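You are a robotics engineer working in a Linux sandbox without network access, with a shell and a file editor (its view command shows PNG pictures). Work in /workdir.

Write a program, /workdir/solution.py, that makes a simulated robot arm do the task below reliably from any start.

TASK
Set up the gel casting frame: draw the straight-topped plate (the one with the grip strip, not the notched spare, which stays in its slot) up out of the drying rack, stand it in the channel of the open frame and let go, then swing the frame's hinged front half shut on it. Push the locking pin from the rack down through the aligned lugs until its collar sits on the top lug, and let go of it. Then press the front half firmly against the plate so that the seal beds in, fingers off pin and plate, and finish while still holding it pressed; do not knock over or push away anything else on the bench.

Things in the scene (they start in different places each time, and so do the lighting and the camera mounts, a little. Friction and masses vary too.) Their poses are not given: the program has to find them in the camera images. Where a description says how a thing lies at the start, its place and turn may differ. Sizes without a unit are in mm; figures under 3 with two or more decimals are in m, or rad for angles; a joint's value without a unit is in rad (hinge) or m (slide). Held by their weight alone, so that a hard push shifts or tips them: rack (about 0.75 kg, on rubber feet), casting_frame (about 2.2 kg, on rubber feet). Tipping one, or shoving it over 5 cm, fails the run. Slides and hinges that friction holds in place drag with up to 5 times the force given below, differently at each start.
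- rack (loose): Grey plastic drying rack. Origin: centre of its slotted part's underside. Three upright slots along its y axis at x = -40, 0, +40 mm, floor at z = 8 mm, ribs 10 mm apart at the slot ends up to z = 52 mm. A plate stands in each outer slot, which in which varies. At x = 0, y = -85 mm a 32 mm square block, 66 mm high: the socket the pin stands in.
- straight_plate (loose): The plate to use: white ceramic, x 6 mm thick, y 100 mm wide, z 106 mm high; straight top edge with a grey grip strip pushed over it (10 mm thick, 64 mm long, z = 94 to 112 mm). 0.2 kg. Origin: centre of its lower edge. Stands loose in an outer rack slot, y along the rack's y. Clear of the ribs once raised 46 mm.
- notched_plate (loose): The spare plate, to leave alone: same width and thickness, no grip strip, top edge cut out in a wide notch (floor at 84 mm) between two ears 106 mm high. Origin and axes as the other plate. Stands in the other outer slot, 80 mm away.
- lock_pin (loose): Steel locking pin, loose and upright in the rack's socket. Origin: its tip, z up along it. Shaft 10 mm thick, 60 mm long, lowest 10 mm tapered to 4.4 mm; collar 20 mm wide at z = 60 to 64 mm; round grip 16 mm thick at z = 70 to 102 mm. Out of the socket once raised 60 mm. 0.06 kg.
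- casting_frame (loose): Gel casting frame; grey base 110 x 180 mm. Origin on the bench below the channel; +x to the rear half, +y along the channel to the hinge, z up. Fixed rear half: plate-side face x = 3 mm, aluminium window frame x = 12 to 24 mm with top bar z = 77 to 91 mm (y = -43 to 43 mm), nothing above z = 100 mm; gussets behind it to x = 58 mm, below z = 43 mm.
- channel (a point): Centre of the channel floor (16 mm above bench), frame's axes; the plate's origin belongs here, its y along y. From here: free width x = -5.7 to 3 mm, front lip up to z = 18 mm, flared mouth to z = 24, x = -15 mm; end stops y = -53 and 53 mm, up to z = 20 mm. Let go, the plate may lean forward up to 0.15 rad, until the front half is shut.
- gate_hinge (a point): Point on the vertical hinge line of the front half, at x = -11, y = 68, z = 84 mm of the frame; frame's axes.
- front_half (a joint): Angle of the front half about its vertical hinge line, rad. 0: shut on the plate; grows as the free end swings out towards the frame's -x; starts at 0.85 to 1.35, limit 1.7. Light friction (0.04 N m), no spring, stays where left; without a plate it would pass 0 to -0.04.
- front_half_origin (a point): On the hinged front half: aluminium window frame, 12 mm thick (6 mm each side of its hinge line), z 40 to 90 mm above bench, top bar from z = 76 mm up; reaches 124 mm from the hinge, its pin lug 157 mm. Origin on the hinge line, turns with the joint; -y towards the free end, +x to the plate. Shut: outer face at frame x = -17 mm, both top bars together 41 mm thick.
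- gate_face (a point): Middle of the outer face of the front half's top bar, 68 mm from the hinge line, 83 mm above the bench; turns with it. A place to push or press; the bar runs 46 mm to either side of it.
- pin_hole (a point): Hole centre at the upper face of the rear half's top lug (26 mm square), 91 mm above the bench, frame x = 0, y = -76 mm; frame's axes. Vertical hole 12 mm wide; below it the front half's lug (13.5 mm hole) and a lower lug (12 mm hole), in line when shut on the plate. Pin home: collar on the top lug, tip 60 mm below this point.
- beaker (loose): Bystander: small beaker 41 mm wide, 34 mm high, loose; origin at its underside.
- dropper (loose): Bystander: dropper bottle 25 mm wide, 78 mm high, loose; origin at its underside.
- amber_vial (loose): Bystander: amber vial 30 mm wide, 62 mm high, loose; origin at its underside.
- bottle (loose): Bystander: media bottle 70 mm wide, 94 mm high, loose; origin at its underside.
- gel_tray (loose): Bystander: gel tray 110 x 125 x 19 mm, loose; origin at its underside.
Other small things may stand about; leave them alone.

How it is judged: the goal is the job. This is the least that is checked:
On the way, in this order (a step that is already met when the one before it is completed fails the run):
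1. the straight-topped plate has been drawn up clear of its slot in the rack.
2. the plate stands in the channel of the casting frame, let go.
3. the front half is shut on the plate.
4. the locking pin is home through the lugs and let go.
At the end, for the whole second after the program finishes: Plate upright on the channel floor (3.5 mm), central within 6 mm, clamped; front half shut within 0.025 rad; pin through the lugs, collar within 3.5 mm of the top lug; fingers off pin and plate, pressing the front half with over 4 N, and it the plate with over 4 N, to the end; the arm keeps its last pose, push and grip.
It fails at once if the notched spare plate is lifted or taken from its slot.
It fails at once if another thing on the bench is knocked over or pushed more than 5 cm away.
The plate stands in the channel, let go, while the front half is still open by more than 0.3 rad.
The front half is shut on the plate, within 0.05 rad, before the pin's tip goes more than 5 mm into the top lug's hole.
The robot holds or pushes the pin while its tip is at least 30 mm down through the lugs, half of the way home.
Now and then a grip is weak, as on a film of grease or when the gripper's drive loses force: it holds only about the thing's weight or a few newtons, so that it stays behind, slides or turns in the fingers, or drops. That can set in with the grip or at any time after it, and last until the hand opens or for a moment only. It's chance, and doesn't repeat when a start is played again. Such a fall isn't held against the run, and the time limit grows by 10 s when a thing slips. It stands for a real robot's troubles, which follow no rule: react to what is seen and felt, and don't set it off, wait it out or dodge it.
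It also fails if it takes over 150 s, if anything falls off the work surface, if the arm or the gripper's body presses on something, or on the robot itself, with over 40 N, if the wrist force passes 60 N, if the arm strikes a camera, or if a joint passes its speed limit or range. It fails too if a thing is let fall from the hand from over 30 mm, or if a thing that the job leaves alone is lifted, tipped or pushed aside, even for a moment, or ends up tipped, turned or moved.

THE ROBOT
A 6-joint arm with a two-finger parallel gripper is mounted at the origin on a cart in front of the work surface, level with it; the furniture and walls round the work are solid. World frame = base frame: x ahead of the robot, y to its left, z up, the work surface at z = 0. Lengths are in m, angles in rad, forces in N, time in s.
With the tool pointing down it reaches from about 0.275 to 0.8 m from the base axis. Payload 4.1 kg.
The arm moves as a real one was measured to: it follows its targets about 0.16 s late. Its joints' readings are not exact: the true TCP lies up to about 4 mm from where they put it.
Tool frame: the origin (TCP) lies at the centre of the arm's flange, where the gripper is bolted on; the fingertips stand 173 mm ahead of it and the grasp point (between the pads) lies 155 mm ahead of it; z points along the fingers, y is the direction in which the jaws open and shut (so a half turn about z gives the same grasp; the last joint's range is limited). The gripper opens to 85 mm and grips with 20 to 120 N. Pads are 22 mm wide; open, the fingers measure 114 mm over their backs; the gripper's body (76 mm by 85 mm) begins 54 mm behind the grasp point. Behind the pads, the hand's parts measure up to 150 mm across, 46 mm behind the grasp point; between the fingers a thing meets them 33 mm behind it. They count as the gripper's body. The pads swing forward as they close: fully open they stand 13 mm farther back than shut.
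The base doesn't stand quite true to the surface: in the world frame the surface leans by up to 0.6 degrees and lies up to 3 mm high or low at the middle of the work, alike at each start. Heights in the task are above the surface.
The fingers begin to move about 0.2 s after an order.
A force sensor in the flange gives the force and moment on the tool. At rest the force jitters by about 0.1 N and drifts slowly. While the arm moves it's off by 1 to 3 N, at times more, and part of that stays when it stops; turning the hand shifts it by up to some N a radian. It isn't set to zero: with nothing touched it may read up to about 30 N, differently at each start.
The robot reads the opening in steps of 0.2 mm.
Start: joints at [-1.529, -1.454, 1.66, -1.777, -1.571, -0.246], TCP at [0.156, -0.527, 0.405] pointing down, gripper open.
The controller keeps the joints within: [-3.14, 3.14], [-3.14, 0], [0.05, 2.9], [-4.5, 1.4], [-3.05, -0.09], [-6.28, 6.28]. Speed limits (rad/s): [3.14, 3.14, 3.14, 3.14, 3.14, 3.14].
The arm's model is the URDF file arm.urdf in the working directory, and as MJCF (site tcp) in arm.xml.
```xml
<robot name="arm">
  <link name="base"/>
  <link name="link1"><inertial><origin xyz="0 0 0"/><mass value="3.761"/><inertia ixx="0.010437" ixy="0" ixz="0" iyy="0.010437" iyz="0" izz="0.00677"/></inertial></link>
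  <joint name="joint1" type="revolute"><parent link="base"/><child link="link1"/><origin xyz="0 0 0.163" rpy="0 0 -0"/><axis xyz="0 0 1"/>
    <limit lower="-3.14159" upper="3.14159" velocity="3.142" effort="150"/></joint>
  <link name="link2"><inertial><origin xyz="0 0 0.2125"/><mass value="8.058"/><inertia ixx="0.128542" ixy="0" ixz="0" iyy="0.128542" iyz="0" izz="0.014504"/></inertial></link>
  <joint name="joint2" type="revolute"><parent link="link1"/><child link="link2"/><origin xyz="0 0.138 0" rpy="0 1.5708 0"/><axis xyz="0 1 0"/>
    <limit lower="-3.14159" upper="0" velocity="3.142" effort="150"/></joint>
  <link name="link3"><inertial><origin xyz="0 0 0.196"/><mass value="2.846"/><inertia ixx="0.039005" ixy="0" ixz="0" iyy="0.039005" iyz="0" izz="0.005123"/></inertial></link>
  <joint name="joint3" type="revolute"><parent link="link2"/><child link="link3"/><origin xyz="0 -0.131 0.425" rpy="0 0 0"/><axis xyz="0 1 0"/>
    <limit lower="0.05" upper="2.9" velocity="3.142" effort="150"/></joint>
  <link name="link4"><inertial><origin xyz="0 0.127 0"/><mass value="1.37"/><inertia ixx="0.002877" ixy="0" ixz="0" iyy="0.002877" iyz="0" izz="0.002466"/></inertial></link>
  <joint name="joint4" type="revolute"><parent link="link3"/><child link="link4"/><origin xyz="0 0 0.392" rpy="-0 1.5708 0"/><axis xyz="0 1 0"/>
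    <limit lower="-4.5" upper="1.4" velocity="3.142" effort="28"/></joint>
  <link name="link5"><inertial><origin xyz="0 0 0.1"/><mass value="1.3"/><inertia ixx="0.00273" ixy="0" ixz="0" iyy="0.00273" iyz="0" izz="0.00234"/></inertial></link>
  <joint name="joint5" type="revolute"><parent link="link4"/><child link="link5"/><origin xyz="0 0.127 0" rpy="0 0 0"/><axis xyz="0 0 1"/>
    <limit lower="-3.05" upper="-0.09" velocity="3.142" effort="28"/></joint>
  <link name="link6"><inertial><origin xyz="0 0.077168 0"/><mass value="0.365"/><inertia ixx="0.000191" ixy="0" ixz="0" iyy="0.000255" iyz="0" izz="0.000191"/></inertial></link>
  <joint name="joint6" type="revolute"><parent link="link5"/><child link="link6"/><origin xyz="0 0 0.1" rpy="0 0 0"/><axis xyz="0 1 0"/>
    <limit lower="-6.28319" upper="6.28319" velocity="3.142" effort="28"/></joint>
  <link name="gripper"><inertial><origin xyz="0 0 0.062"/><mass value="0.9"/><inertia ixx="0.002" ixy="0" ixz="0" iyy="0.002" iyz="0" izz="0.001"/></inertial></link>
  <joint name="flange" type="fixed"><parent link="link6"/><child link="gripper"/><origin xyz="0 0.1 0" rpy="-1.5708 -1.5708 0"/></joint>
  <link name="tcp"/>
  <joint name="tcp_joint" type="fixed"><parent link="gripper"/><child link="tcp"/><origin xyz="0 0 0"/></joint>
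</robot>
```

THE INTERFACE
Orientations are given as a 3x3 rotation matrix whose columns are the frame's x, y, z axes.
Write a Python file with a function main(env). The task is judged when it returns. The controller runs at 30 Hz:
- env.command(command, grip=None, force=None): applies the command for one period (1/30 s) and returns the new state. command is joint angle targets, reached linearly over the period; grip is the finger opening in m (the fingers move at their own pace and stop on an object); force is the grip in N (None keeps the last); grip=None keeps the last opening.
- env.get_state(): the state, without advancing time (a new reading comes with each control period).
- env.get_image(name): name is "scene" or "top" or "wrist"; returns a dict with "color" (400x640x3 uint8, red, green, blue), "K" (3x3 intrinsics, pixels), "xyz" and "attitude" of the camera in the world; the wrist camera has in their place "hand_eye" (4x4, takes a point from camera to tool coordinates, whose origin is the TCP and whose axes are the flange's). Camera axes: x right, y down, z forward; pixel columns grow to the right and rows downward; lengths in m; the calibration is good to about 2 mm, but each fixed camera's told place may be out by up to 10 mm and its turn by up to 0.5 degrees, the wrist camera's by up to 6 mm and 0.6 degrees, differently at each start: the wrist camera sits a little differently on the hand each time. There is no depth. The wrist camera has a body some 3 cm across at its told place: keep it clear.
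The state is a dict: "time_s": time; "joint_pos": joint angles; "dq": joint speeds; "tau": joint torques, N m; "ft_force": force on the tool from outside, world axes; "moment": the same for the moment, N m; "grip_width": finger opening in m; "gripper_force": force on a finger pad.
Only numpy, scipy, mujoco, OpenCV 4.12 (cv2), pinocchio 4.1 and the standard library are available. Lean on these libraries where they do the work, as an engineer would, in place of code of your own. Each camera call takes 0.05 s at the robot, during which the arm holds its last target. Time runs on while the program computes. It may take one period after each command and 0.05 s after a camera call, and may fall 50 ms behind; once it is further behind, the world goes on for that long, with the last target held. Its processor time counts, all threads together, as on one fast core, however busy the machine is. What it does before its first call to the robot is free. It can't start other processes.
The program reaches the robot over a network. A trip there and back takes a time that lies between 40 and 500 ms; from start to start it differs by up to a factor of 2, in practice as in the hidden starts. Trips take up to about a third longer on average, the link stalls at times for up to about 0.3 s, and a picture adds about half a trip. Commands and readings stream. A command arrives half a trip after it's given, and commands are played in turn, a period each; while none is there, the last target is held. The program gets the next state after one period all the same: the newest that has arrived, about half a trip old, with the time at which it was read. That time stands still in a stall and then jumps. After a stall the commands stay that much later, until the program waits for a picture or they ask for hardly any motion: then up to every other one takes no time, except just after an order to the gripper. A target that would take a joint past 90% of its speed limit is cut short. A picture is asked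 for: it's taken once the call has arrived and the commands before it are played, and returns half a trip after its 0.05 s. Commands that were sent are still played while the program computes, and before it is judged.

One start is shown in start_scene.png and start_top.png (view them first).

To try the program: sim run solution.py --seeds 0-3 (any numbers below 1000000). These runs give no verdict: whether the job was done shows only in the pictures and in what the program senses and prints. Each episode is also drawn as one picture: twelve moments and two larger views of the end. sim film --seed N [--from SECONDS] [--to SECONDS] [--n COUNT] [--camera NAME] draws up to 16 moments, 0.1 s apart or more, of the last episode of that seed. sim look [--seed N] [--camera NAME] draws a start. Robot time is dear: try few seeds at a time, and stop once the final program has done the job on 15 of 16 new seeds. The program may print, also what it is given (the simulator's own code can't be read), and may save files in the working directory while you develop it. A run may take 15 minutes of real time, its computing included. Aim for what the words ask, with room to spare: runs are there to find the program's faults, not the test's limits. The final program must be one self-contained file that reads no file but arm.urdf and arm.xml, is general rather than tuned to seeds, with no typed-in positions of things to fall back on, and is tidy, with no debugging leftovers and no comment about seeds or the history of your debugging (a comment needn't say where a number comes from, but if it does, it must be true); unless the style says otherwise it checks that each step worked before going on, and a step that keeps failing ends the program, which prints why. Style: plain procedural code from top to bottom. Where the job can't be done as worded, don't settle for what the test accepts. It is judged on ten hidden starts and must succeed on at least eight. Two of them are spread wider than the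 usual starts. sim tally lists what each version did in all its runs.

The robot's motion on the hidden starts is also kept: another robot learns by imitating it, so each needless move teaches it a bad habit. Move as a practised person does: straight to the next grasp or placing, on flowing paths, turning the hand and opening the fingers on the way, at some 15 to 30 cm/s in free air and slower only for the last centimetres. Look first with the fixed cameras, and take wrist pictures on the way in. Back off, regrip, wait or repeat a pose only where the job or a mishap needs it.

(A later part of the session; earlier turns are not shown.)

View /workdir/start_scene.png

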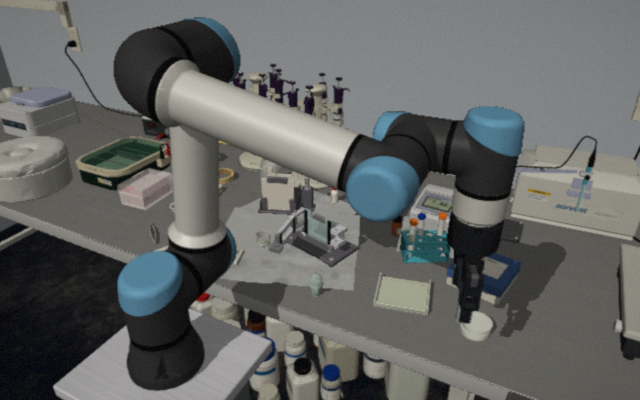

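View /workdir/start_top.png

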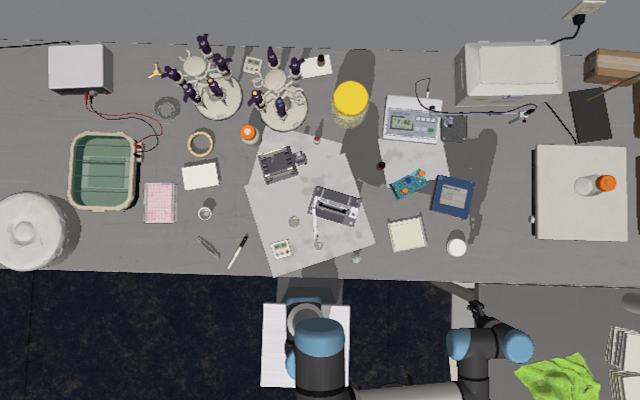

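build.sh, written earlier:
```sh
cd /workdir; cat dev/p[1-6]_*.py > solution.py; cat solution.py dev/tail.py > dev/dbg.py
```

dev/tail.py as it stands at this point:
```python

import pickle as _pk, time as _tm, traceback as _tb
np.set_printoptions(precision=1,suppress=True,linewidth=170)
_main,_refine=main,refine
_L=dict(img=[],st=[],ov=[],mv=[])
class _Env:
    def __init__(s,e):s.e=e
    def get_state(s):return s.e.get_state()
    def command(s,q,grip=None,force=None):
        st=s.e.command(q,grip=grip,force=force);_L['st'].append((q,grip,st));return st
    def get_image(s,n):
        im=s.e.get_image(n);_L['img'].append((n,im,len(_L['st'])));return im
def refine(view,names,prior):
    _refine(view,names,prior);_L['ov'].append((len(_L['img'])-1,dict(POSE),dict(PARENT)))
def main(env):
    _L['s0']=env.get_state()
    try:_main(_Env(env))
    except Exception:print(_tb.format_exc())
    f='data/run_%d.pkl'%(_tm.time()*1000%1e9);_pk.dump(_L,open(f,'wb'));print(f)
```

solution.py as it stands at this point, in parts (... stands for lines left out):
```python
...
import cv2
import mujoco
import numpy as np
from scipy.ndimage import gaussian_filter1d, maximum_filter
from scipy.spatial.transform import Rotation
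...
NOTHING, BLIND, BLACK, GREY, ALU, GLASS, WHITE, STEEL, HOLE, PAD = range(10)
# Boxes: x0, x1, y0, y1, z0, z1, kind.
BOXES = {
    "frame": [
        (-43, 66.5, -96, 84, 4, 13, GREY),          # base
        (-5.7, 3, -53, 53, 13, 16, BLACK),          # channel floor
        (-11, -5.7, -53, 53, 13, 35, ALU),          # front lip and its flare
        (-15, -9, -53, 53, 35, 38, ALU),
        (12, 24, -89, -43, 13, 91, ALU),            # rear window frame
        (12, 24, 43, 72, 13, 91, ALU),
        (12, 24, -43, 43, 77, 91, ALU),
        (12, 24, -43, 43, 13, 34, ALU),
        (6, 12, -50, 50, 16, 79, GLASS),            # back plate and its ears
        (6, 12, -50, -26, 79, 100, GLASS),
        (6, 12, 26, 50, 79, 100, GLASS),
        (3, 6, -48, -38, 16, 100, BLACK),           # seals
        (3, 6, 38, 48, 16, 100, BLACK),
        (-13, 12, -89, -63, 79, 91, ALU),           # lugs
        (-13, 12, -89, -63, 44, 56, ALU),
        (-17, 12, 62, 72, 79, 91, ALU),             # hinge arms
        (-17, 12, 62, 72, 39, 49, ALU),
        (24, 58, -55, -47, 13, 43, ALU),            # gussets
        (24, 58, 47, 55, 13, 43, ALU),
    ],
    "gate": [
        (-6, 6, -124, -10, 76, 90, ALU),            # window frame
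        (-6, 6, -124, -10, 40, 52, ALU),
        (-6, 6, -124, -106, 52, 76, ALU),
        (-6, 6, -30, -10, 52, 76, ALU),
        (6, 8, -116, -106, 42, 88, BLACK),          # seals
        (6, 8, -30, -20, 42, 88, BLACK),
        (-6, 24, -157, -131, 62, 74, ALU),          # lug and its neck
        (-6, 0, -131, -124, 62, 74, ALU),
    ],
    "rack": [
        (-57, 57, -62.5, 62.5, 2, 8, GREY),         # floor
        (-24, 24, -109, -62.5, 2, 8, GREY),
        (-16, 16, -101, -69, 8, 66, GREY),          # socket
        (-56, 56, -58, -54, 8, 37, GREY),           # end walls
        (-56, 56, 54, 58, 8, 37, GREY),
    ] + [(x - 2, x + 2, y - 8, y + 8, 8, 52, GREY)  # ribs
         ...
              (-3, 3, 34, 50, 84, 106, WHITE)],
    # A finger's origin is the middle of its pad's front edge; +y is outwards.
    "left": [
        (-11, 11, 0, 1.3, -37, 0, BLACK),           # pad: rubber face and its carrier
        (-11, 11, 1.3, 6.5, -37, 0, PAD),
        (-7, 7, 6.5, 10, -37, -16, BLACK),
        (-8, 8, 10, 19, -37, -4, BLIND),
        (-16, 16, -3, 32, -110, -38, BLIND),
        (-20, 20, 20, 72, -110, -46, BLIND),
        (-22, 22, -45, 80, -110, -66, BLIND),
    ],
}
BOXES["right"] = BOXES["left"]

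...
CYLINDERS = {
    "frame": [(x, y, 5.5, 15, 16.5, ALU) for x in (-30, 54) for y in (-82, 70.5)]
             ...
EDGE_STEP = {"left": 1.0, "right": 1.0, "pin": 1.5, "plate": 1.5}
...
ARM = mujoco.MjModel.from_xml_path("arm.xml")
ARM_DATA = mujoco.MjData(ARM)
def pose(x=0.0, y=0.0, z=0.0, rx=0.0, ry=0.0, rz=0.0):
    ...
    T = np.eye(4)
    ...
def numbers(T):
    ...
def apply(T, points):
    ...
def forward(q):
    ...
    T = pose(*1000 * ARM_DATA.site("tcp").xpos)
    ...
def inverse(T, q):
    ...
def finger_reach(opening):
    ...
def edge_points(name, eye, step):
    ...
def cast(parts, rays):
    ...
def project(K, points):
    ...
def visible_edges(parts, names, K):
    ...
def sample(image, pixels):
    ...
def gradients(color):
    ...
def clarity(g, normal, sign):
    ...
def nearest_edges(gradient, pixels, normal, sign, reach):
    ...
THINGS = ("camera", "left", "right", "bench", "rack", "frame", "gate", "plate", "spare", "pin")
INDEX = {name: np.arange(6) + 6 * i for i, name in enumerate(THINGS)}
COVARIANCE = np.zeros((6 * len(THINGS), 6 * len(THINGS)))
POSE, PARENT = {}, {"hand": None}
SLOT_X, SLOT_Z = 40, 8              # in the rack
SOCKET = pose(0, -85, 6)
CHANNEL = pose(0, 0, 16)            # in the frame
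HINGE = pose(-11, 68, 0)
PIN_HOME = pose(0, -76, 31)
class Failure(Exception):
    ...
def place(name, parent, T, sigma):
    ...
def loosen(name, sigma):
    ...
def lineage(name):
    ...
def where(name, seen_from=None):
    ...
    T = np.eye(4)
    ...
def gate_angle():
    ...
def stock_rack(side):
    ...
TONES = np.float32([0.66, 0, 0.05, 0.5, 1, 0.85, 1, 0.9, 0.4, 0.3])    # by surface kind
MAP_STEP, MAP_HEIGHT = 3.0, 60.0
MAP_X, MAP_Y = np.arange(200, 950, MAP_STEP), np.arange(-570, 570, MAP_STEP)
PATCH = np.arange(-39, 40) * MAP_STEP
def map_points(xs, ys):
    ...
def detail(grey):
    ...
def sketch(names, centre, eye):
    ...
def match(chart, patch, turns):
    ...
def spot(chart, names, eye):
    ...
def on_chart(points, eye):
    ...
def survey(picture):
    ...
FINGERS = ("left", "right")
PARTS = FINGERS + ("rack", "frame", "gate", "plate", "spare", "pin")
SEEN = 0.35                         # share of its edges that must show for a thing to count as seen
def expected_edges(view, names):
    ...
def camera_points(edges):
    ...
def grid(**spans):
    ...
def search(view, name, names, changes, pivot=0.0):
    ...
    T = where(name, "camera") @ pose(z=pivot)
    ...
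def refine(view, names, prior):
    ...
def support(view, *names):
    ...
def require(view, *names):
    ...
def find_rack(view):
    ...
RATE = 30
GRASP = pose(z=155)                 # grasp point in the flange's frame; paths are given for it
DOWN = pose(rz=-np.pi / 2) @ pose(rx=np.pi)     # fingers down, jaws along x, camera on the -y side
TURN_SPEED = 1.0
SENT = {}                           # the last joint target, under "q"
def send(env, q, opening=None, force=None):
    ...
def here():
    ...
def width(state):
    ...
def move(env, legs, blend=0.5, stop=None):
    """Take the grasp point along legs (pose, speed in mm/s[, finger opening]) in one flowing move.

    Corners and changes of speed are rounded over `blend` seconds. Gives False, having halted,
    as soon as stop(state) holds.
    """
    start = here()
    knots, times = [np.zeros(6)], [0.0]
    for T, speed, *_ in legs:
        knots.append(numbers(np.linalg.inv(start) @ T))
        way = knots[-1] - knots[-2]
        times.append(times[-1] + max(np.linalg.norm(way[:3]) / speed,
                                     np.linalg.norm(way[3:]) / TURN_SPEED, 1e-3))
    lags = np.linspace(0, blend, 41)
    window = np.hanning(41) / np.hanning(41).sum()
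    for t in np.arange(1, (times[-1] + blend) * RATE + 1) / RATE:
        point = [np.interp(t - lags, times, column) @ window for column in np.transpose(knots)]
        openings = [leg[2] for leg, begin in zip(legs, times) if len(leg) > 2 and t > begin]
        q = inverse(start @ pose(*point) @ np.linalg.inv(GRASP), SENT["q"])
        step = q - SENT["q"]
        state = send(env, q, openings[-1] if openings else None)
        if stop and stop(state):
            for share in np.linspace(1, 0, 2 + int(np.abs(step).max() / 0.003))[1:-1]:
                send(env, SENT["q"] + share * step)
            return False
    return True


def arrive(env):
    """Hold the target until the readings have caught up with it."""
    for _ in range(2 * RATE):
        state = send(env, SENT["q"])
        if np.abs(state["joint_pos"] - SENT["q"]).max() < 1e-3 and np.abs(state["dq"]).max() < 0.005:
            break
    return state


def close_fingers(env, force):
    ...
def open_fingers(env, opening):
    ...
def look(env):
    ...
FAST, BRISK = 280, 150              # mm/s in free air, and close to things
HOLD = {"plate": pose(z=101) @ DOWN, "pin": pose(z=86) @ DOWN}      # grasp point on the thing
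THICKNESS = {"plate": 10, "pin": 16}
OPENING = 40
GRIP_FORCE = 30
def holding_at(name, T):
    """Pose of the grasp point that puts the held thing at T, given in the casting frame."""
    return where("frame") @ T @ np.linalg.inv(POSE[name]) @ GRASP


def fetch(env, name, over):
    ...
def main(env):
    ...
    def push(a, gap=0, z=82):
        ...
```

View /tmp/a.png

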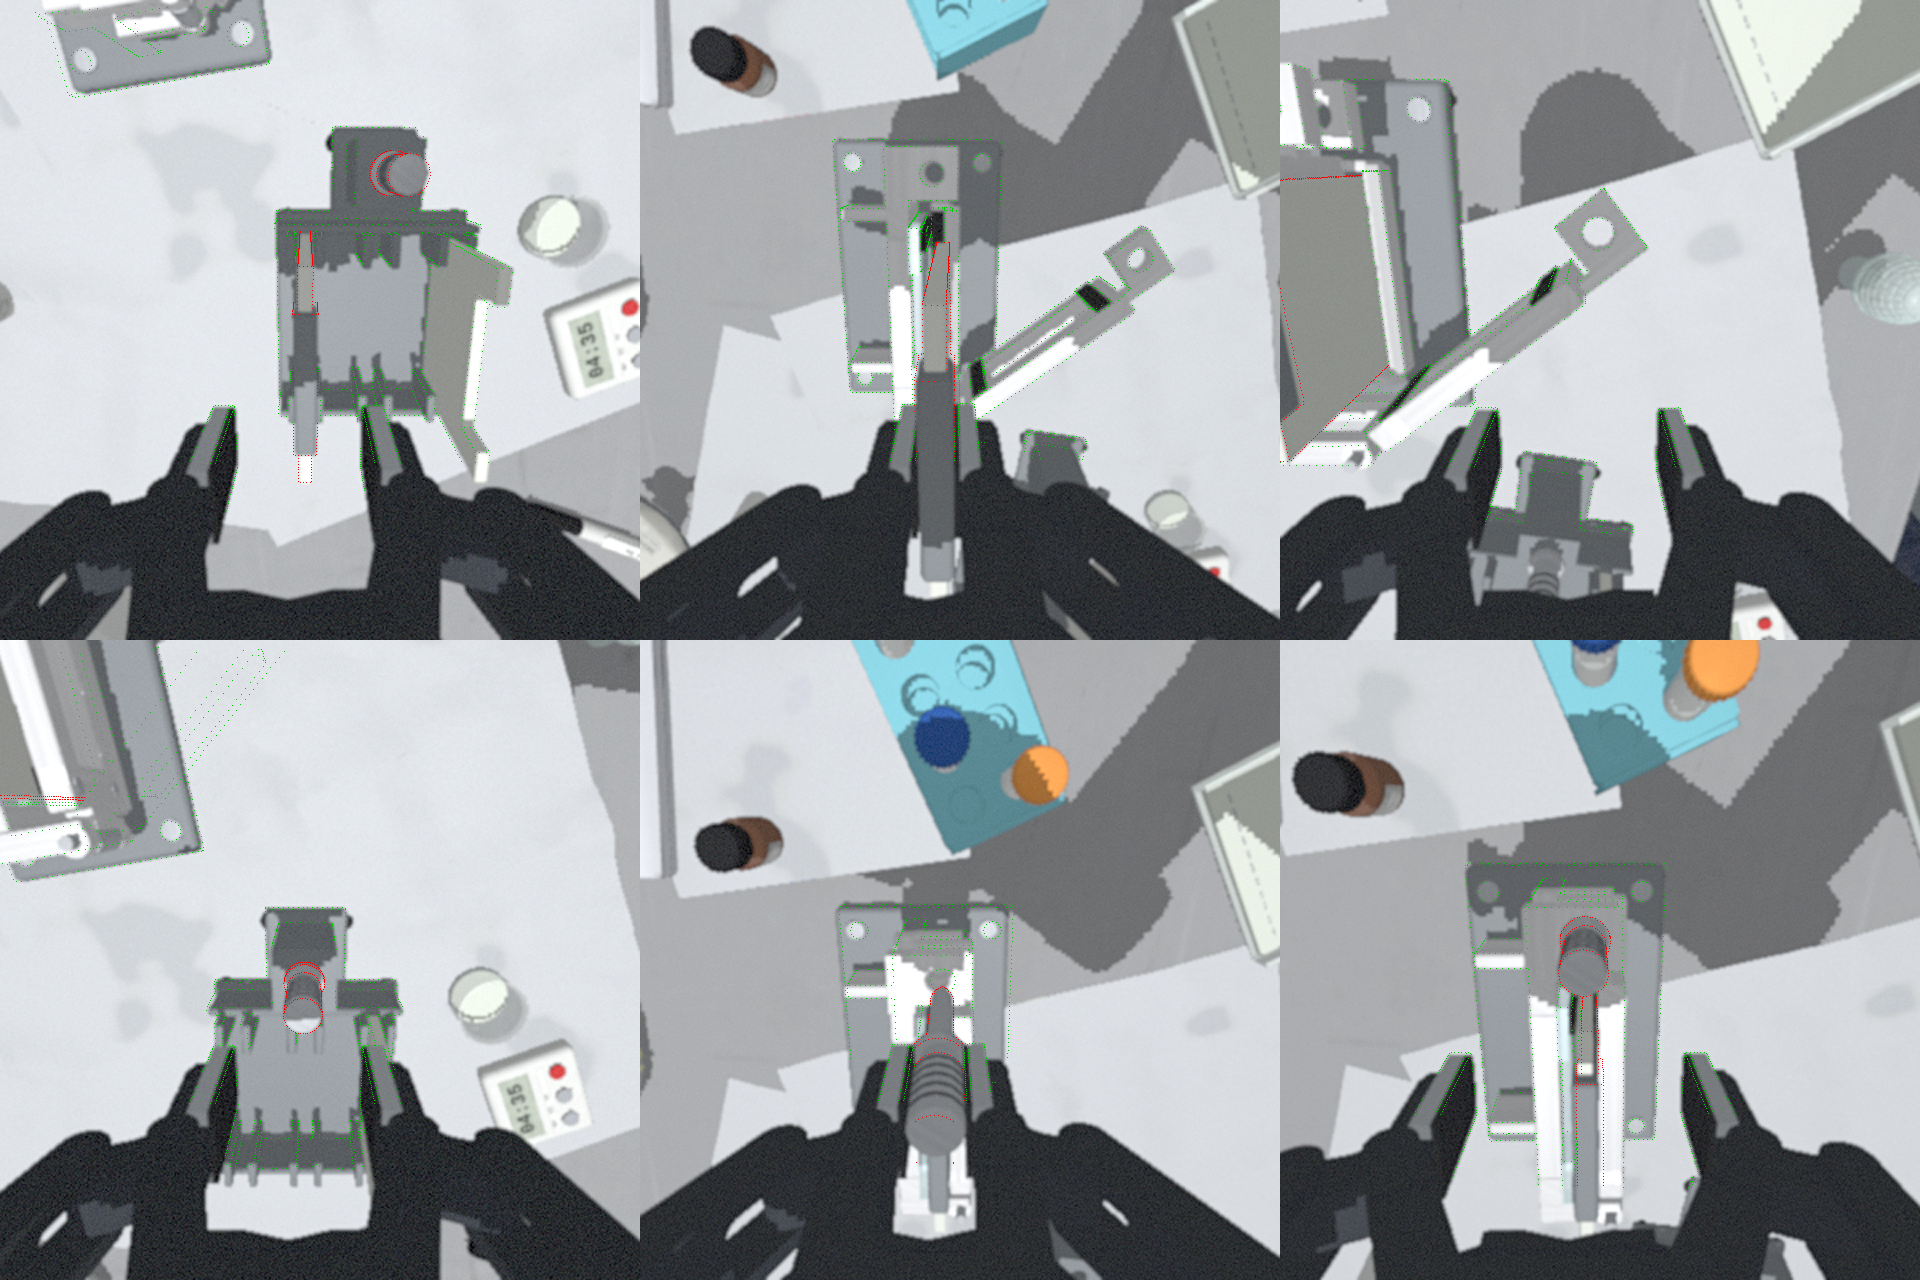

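```bash
cd /workdir; python - <<'E'
s=open('dev/p1_shapes.py').read()
s=s.replace('''        (12, 24, -89, -43, 13, 91, ALU),            # rear window frame
''','''        (12, 24, -60, -43, 13, 91, ALU),            # rear window frame
        (12, 24, -89, -60, 44, 91, ALU),
''').replace('(-16, 16, -3, 32','(-16, 16, -1, 32')
open('dev/p1_shapes.py','w').write(s)
s=open('dev/p5_move.py').read()
s=s.replace('''        openings = [leg[2] for leg, begin in zip(legs, times) if len(leg) > 2 and t > begin]''','''        openings = [leg[2] for leg, begin in zip(legs, times)
                    if len(leg) > 2 and t > begin + blend / 2]''').replace('< 1e-3 and np.abs(state["dq"]).max() < 0.005','< 0.008 and np.abs(state["dq"]).max() < 0.004')
open('dev/p5_move.py','w').write(s)
E
cat > dev/p6_job.py <<'E'


# ---------------------------------------------------------------- the job

FAST, BRISK = 280, 150              # mm/s in free air, and close to things
HOLD = {"plate": pose(z=101) @ DOWN, "pin": pose(z=86) @ DOWN}      # grasp point on the thing
THICKNESS = {"plate": 10, "pin": 16}
OPENING = 40
GRIP_FORCE, PRESS_FORCE = 24, 40
TRIES = 4


def holding_at(name, T):
    """Pose of the grasp point that puts the held thing at T, given in the casting frame."""
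    return where("frame") @ T @ np.linalg.inv(POSE[name]) @ GRASP


def lost(name, state):
    return width(state) < THICKNESS[name] - 3


def fetch(env, name, route):
    """Grip the thing, draw it up and carry it along the route. False if it is not held."""
    grip = where(name) @ HOLD[name]
    move(env, [(grip @ pose(z=-34), BRISK, OPENING), (grip, 100)], 0.35)
    if abs(width(close_fingers(env, GRIP_FORCE)) - THICKNESS[name]) > 2.5:
        return False
    place(name, "hand", GRASP @ np.linalg.inv(HOLD[name]), (1, 2, 2, 0.02, 0.01, 0.005))
    legs = [(grip @ pose(z=-55), 120), (pose(z=132) @ grip, 220)]
    legs += [(holding_at(name, T), speed) for T, speed in route]
    return move(env, legs, stop=lambda state: lost(name, state))


def aim(env, name):
    """Over the frame, measure it and how the thing lies in the fingers. False if it is gone."""
    view = look(env)
    if lost(name, env.get_state()):
        return False
    expected, before = POSE[name], support(view, name)
    search(view, name, (name,), grid(z=(28, 1), rx=(0.3, 0.015)), pivot=HOLD[name][2, 3])
    if support(view, name) < before + 0.15:
        POSE[name] = expected
    loosen(name, (0, 1, 1, 0.01, 0, 0))
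    prior = dict(POSE)
    search(view, "frame", ("frame",), grid(x=(12, 1.5), y=(12, 1.5), rz=(0.06, 0.015)))
    search(view, "gate", ("gate",), grid(rz=(0.2, 0.008)))
    refine(view, FINGERS + ("frame", "gate", name), prior)
    require(view, "frame", "gate", name)
    return True


def lower(env, name, route, seat):
    """Lower the held thing along the route until it is felt on its seat. False if it jams."""
    rest = env.get_state()["ft_force"]
    legs = route + [(seat @ pose(z=2), 45), (seat @ pose(z=-0.7), 10)]
    for depth in (1.9, 3.1, 4.3):
        move(env, [(holding_at(name, T), speed) for T, speed in legs], 0.35,
             lambda state: np.linalg.norm(state["ft_force"] - rest) > 12)
        state = arrive(env)
        if (state["ft_force"] - rest)[2] > 2.5 or lost(name, state):
            break
        legs = [(seat @ pose(z=-depth), 10)]
    return (forward(state["joint_pos"]) @ GRASP - holding_at(name, seat))[2, 3] < 3


def hover(name):
    return where(name) @ pose(z=75) @ HOLD[name]


def find_again(env, name):
    """After a failed grip, open the fingers and look for the thing in the rack."""
    print(f"The {name} is not in the fingers; looking for it.")
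    open_fingers(env, OPENING)
    if name == "plate":
        stock_rack(-np.sign(POSE["spare"][0, 3]))
    else:
        place("pin", "rack", SOCKET, (0.4, 0.4, 0, 0.008, 0.008, 0))
    move(env, [(hover(name), BRISK)])
    check_rack(env, name)


def check_rack(env, name):
    view = look(env)
    prior = dict(POSE)
    search(view, "rack", ("rack", "spare", name), grid(x=(5, 1), y=(5, 1), rz=(0.03, 0.015)))
    refine(view, FINGERS + ("rack", "spare", name), prior)
    require(view, "rack", name)


def pushing(angle, gap=0, height=82):
    """Grasp point's pose with the shut fingertips behind the front half's top bar at that angle.

    The hand leans back as the front half shuts, which keeps the knuckles off the plate.
    """
    standoff = 6 + gap + 11 * abs(np.sin(angle)) + 10 * np.cos(angle)
    tips = apply(HINGE @ pose(rz=-angle), np.array([-standoff, -106, height]))
    return where("frame") @ pose(*tips, ry=-0.3 * max(1 - angle, 0)) @ DOWN @ pose(z=-17)


def set_plate(env):
    """Stand the plate in the channel; ends with the fingers shut, above the open front half."""
    over = CHANNEL @ pose(-8, 0, 116)
    move(env, [(hover("plate") @ pose(x=8), FAST, OPENING)], 0.7)
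    find_rack(look(env))
    for _ in range(TRIES):
        held = PARENT["plate"] == "hand" or fetch(env, "plate", [(over, FAST)])
        if not (held and aim(env, "plate")):
            find_again(env, "plate")
            continue
        route = [(CHANNEL @ pose(-7, 0, 90), BRISK), (CHANNEL @ pose(-2, 0, 30), BRISK)]
        if not lower(env, "plate", route, CHANNEL @ pose(-1.3)):
            print("The plate jams above the channel floor; lifting it to aim again.")
            move(env, [(holding_at("plate", over), BRISK)])
            continue
        open_fingers(env, 50)
        place("plate", "frame", CHANNEL @ pose(-1.3), (1, 2, 2, 0.01, 0.05, 0.01))
        move(env, [(pose(z=50) @ here(), BRISK), (pushing(gate_angle(), 8, 142), FAST, 0)])
        view = look(env)
        search(view, "plate", ("plate",), grid(ry=(0.18, 0.01), y=(3, 1.5)))
        refine(view, FINGERS + ("frame", "gate", "plate"), dict(POSE))
        require(view, "plate")
        if np.abs(numbers(np.linalg.inv(CHANNEL) @ POSE["plate"])[:3]).max() < 4.5:
            return
        print("The plate does not stand on the channel floor; taking it up again.")
        move(env, [(hover("plate"), BRISK, OPENING)])
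    raise Failure("the plate could not be stood in the channel")


def shut_gate(env):
    """Swing the front half round with the fingertips until it is felt to meet the plate."""
    rest = env.get_state()["ft_force"]

    def met(state):
        return state["gripper_force"] > 2 or np.linalg.norm(state["ft_force"] - rest) > 7

    start = gate_angle()
    legs = [(pushing(start, 8), BRISK)] + [(pushing(a), 130) for a in np.linspace(start, 0.2, 12)]
    legs += [(pushing(0.025), 60), (pushing(-0.005), 10)]
    move(env, legs, 0.35, lambda state: np.linalg.norm(state["ft_force"] - rest) > 10)
    state = arrive(env)
    for angle in (-0.014, -0.023, -0.032, -0.041):
        if not met(state):
            move(env, [(pushing(angle), 10)], 0.2)
            state = arrive(env)
    short = np.linalg.inv(pushing(0)) @ forward(state["joint_pos"]) @ GRASP
    if not met(state) or np.linalg.norm(short[:3, 3]) > 4.5:
        raise Failure("the front half does not shut on the plate")
    place("gate", "frame", HINGE, (0, 0, 0, 0, 0, 0.03))
    place("plate", "frame", CHANNEL @ pose(y=POSE["plate"][1, 3]), np.zeros(6))


def set_pin(env):
    """Push the pin home; ends with the fingers open above the frame."""
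    over = PIN_HOME @ pose(z=82)
    move(env, [(pushing(0, 10, 90), BRISK), (pushing(0, 14, 160), FAST),
               (hover("pin"), FAST, OPENING)])
    check_rack(env, "pin")
    for _ in range(TRIES):
        held = PARENT["pin"] == "hand" or fetch(
            env, "pin", [(PIN_HOME @ pose(z=112), FAST), (over, BRISK)])
        if not (held and aim(env, "pin")):
            find_again(env, "pin")
            continue
        if gate_angle() > 0.035:
            raise Failure("the front half has come open, so the lugs are not in line")
        if lower(env, "pin", [(PIN_HOME @ pose(z=66), 80)], PIN_HOME):
            break
        print("The pin jams in the lugs; lifting it to aim again.")
        move(env, [(holding_at("pin", over), 80)])
    else:
        raise Failure("the pin could not be put through the lugs")
    open_fingers(env, 62)
    place("pin", "frame", PIN_HOME, (0.5, 0.5, 3, 0.01, 0.01, 0))
    move(env, [(pose(z=42) @ here(), BRISK), (where("frame") @ pose(3.5, -45, 160) @ DOWN, BRISK)])
    view = look(env)
    refine(view, FINGERS + ("frame", "gate", "pin"), dict(POSE))
    require(view, "pin")


def press(env):
    """Squeeze the two top bars together, the plate's top standing free between the fingers."""
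    rest = env.get_state()["ft_force"]
    legs = [(where("frame") @ pose(3.5, 0, z) @ DOWN, speed)
            for z, speed in ((135, BRISK), (106, 100), (97.5, 40))]
    if not move(env, legs, 0.35, lambda state: np.linalg.norm(state["ft_force"] - rest) > 10):
        raise Failure("the hand meets something on its way down over the top bars")
    for _ in range(TRIES):
        close_fingers(env, PRESS_FORCE)
        for _ in range(RATE // 2):
            state = send(env, SENT["q"])
        if abs(width(state) - 41) < 2.5 and state["gripper_force"] > PRESS_FORCE / 2:
            return
        print("The squeeze is not firm; gripping again.")
        open_fingers(env, 62)
    raise Failure("the front half could not be pressed against the plate")


def main(env):
    try:
        survey(env.get_image("top"))
        SENT["q"] = np.array(env.get_state()["joint_pos"])
        set_plate(env)
        shut_gate(env)
        set_pin(env)
        press(env)
        print("Done: the plate is clamped, the pin is home and the front half is held pressed.")
    except Failure as failure:
        print(f"Stopped: {failure}.")
E
python - <<'E'
s=open('dev/tail.py').read().replace("    f='data/run","    _L['end']=[env.get_image(n) for n in('wrist','scene')]\n    f='data/run");open('dev/tail.py','w').write(s)
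E
cat > dev/summ.py <<'E'
import sys,pickle,glob,os
exec(open('solution.py').read())
np.set_printoptions(precision=1,suppress=True,linewidth=190);k=np.array([1,1,1,1e3,1e3,1e3])
for f in sorted(glob.glob('data/run_*'),key=os.path.getmtime)[-int(sys.argv[1]):]:
    L=pickle.load(open(f,'rb'));print(f);last={o[0]:o for o in L['ov']};S=[s[2] for s in L['st']];J=[i[2] for i in L['img']]+[len(S)];pf=None
    for i,(n,im,j) in enumerate(L['img']):
        if i not in last:continue
        v=dict(K=im['K'],gradient=gradients(im['color']));ex=''
        if i==1:
            for o in L['ov'][:2]:POSE.update(o[1]);PARENT.update(o[2]);ex+=' side %.2f'%support(v,'plate','spare')
        POSE.update(last[i][1]);PARENT.update(last[i][2])
        for p in('plate','pin'):
            if PARENT[p]=='hand':ex+=f" {p} in hand {numbers(HOLD[p]@np.linalg.inv(GRASP)@POSE[p])*k}"
            elif PARENT[p]=='frame' and(p=='pin' or gate_angle()>.3):ex+=f' {p} {numbers(POSE[p])*k}'
        F=np.array([s['ft_force']-S[j]['ft_force'] for s in S[j:J[i+1]]])@where('frame')[:3,:3]
        print(' t%.1f'%S[j]['time_s'],' '.join(f'{p[:2]}{100*support(v,p):3.0f}' for p in PARTS),'g %.3f'%gate_angle(),'df',None if pf is None else numbers(np.linalg.inv(pf)@where('frame'))[:3],'F',F[np.linalg.norm(F,axis=1).argmax()],ex);pf=where('frame')
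    o=[];p=(-9,-9)
    for s in S:
        c=(s['gripper_force'],width(s))
        if abs(c[0]-p[0])>2.5 or(c[0]>.8 and abs(c[1]-p[1])>1):o.append('%.1f:%.0fN/%.1f'%(s['time_s'],*c));p=c
    print('  ',*o)
E
sh dev/build.sh; sim run dev/dbg.py --seeds 1-4; python dev/summ.py 4
```

```text
seed 1: ran (40.17 s, 0.87 s of it while the program computed)
  peaks (forces smoothed over 0.04 s; joint_speed as a share of its limit): {'wrist_N': 16.0, 'joint_speed': 0.26}
  printed:
    Done: the plate is clamped, the pin is home and the front half is held pressed.
    data/run_217151592.pkl
seed 2: ran (40.15 s, 0.88 s of it while the program computed)
  peaks (forces smoothed over 0.04 s; joint_speed as a share of its limit): {'wrist_N': 18.26, 'joint_speed': 0.25}
  printed:
    Done: the plate is clamped, the pin is home and the front half is held pressed.
    data/run_217153146.pkl
seed 3: ran (36.93 s, 0.82 s of it while the program computed)
  peaks (forces smoothed over 0.04 s; joint_speed as a share of its limit): {'wrist_N': 12.47, 'joint_speed': 0.24}
  printed:
    Done: the plate is clamped, the pin is home and the front half is held pressed.
    data/run_217151030.pkl
seed 4: ran (42.13 s, 0.8 s of it while the program computed)
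  peaks (forces smoothed over 0.04 s; joint_speed as a share of its limit): {'wrist_N': 26.53, 'joint_speed': 0.25}
  printed:
    Done: the plate is clamped, the pin is home and the front half is held pressed.
    data/run_217154557.pkl
seed 1 drawn, picture: /workdir/pics/film_12_1.png
seed 2 drawn, picture: /workdir/pics/film_12_2.png
seed 3 drawn, picture: /workdir/pics/film_12_3.png
seed 4 drawn, picture: /workdir/pics/film_12_4.png
4 run
data/run_217151030.pkl
 t4.8 le 85 ri 79 ra 62 fr 15 ga 60 pl 88 sp 91 pi 67 g 1.340 df None F [ 0.1  1.1 -3.5]  side 0.63 side 0.89
 t9.9 le 84 ri 83 ra 36 fr 83 ga 69 pl 68 sp  0 pi  0 g 1.338 df [-0.4 -0.6 -1.4] F [-1.6 -1.2 11.3]  plate in hand [-0.1  0.9 -1.4 10.4 -0.2 -1.9]
 t15.7 le 74 ri 75 ra 37 fr 65 ga 65 pl 70 sp  0 pi  0 g 1.339 df [-1.4  0.5 -0.5] F [-12.1   2.4   6.7]  plate [-0.7 -0.5 14.4  2.1  7.3  3.8]
 t22.0 le 70 ri 83 ra 70 fr 32 ga 49 pl 81 sp 64 pi 62 g -0.000 df [0.2 0.1 0.5] F [-0.9  1.5 -2.5] 
 t27.0 le 84 ri 73 ra  0 fr 83 ga 86 pl  0 sp  0 pi 72 g 0.007 df [ 0.9  0.1 -0.4] F [-0.2  0.3  3.9]  pin in hand [ 0.  -0.5  0.4 -3.1  1.2  0. ]
 t32.0 le 78 ri 78 ra  0 fr 79 ga 88 pl 95 sp  0 pi 63 g 0.006 df [-0.   0.  -0.1] F [-7.3  1.3 10.4]  pin [ -0.1 -76.2  30.1   2.5   1.7   0. ]
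   0.7:0N/85.4 6.8:28N/9.6 13.7:0N/12.1 19.4:1N/-0.0 19.6:4N/-0.0 20.3:0N/-0.0 23.7:26N/15.1 30.3:0N/16.6 33.9:40N/39.9
data/run_217151592.pkl
 t5.0 le 92 ri 79 ra 73 fr  0 ga  0 pl 51 sp 51 pi 57 g 0.980 df None F [ 0.2  1.  -4.5]  side 0.66 side 0.51
 t10.6 le 82 ri 89 ra  0 fr 86 ga 83 pl 76 sp  0 pi  0 g 0.992 df [ 3.  -4.3 -0.1] F [-1.5 -1.3  5.5]  plate in hand [ 0.4  0.8 -1.7  3.9 -2.4  1.8]
 t17.0 le 86 ri 90 ra  0 fr 59 ga 65 pl 69 sp  0 pi  0 g 0.993 df [-1.   0.6 -1.1] F [-16.1   3.6   7. ]  plate [-1.1 -2.1 15.5 -2.  -1.9 -2.2]
 t23.6 le 93 ri 71 ra 69 fr 44 ga  0 pl  0 sp 96 pi 70 g -0.000 df [ 0.1 -0.   0.1] F [-4.1 -1.7  6.5] 
 t29.1 le 92 ri 85 ra  0 fr 77 ga 88 pl  0 sp  0 pi 69 g 0.006 df [ 1.8 -0.6  0. ] F [-4.2  1.3  8.4]  pin in hand [ 0.8  0.5 -0.1 11.2 -8.  -0. ]
 t34.6 le 87 ri 74 ra  0 fr 81 ga 85 pl 27 sp  0 pi 68 g 0.007 df [-0.1  0.8 -0.2] F [-27.1   2.3  27.9]  pin [ -0.1 -76.1  29.7  -0.4   2.7   0. ]
   0.8:0N/85.4 7.2:28N/9.6 14.9:0N/12.1 20.6:1N/-0.0 20.8:4N/-0.0 20.9:7N/-0.0 21.7:4N/-0.0 21.7:1N/-0.0 25.5:42N/15.3 32.6:9N/16.6 32.6:1N/21.2 36.6:24N/40.3 36.7:42N/39.9
data/run_217153146.pkl
 t5.0 le 88 ri 83 ra 78 fr  0 ga  0 pl 72 sp 89 pi 71 g 1.100 df None F [ 0.1  0.1 -4.1]  side 0.48 side 0.80
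 t10.1 le 88 ri 94 ra 57 fr 69 ga 67 pl 81 sp  0 pi  0 g 1.102 df [-1.1 -2.4 -0.2] F [-0.4  0.2  8.4]  plate in hand [ 0.1  0.5 -1.2  3.8 -0.  -1.1]
 t16.4 le 87 ri 91 ra 67 fr 49 ga 71 pl 67 sp  0 pi  0 g 1.104 df [-1.  -0.3 -0.7] F [-15.3   3.6   5.6]  plate [-0.8 -0.8 13.5  1.1  1.2 -0.7]
 t23.5 le 83 ri 85 ra 65 fr 50 ga 30 pl 18 sp 50 pi 47 g -0.000 df [ 0.2 -0.   0.2] F [ 2.3  0.3 -2.9] 
 t28.5 le 91 ri 83 ra  0 fr 81 ga 78 pl  0 sp  0 pi 73 g 0.002 df [ 1.7 -0.6 -0.1] F [-4.4  2.4 18.1]  pin in hand [ 0.1  0.7 -0.2 11.4  1.1  0. ]
 t35.1 le 84 ri 73 ra  0 fr 73 ga 68 pl 93 sp  0 pi 66 g 0.003 df [-0.1  0.6 -0.5] F [-4.5  1.1  9. ]  pin [  0.1 -76.2  30.1   5.2   4.3   0. ]
   0.7:0N/85.4 6.9:28N/9.6 14.4:0N/11.0 17.6:2N/-0.0 21.2:5N/-0.0 21.6:1N/-0.0 25.2:26N/15.3 33.3:8N/15.7 33.3:0N/17.6 37.0:42N/39.9
data/run_217154557.pkl
 t5.2 le 89 ri 75 ra 68 fr 47 ga 11 pl 27 sp 45 pi 61 g 1.325 df None F [-0.1 -0.5 -3.3]  side 0.65 side 0.32
 t10.6 le 88 ri 91 ra  0 fr 84 ga 73 pl 85 sp  0 pi  0 g 1.324 df [ 2.9 -4.1  1.5] F [-0.6  2.6  6.3]  plate in hand [ 0.2 -0.4 -2.1 -6.5 -1.3 -0.9]
 t16.4 le 82 ri 85 ra 64 fr 60 ga 61 pl 62 sp  0 pi  0 g 1.327 df [-1.8  0.6 -0.4] F [-11.    4.2   4.2]  plate [-1.  -1.2 13.9 -2.   6.9  1.5]
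 t23.6 le 82 ri 73 ra 76 fr 43 ga 16 pl 39 sp 80 pi 49 g -0.000 df [0.4 0.  0.2] F [-1.4  0.  11.1] 
 t29.0 le 91 ri 83 ra  0 fr 76 ga 87 pl  0 sp  0 pi 85 g 0.000 df [ 1.5 -0.  -0.2] F [-7.4  3.1 25.4]  pin in hand [-0.2  0.4 -0.4  7.7  3.  -0. ]
 t36.1 le 85 ri 66 ra  0 fr 75 ga 81 pl 89 sp  0 pi 72 g 0.001 df [-0.2  1.  -0.2] F [-4.4  1.2  5. ]  pin [ -0.2 -76.1  29.5   2.7   3.6   0. ]
   0.9:0N/85.4 7.5:29N/9.6 8.1:21N/9.8 8.1:17N/9.8 8.4:14N/9.8 8.5:29N/9.6 14.0:0N/13.0 17.7:2N/-0.0 20.9:5N/-0.0 21.8:2N/-0.0 25.5:7N/16.8 25.6:41N/15.1 33.5:44N/15.1 34.1:0N/37.2 38.4:41N/39.9
```

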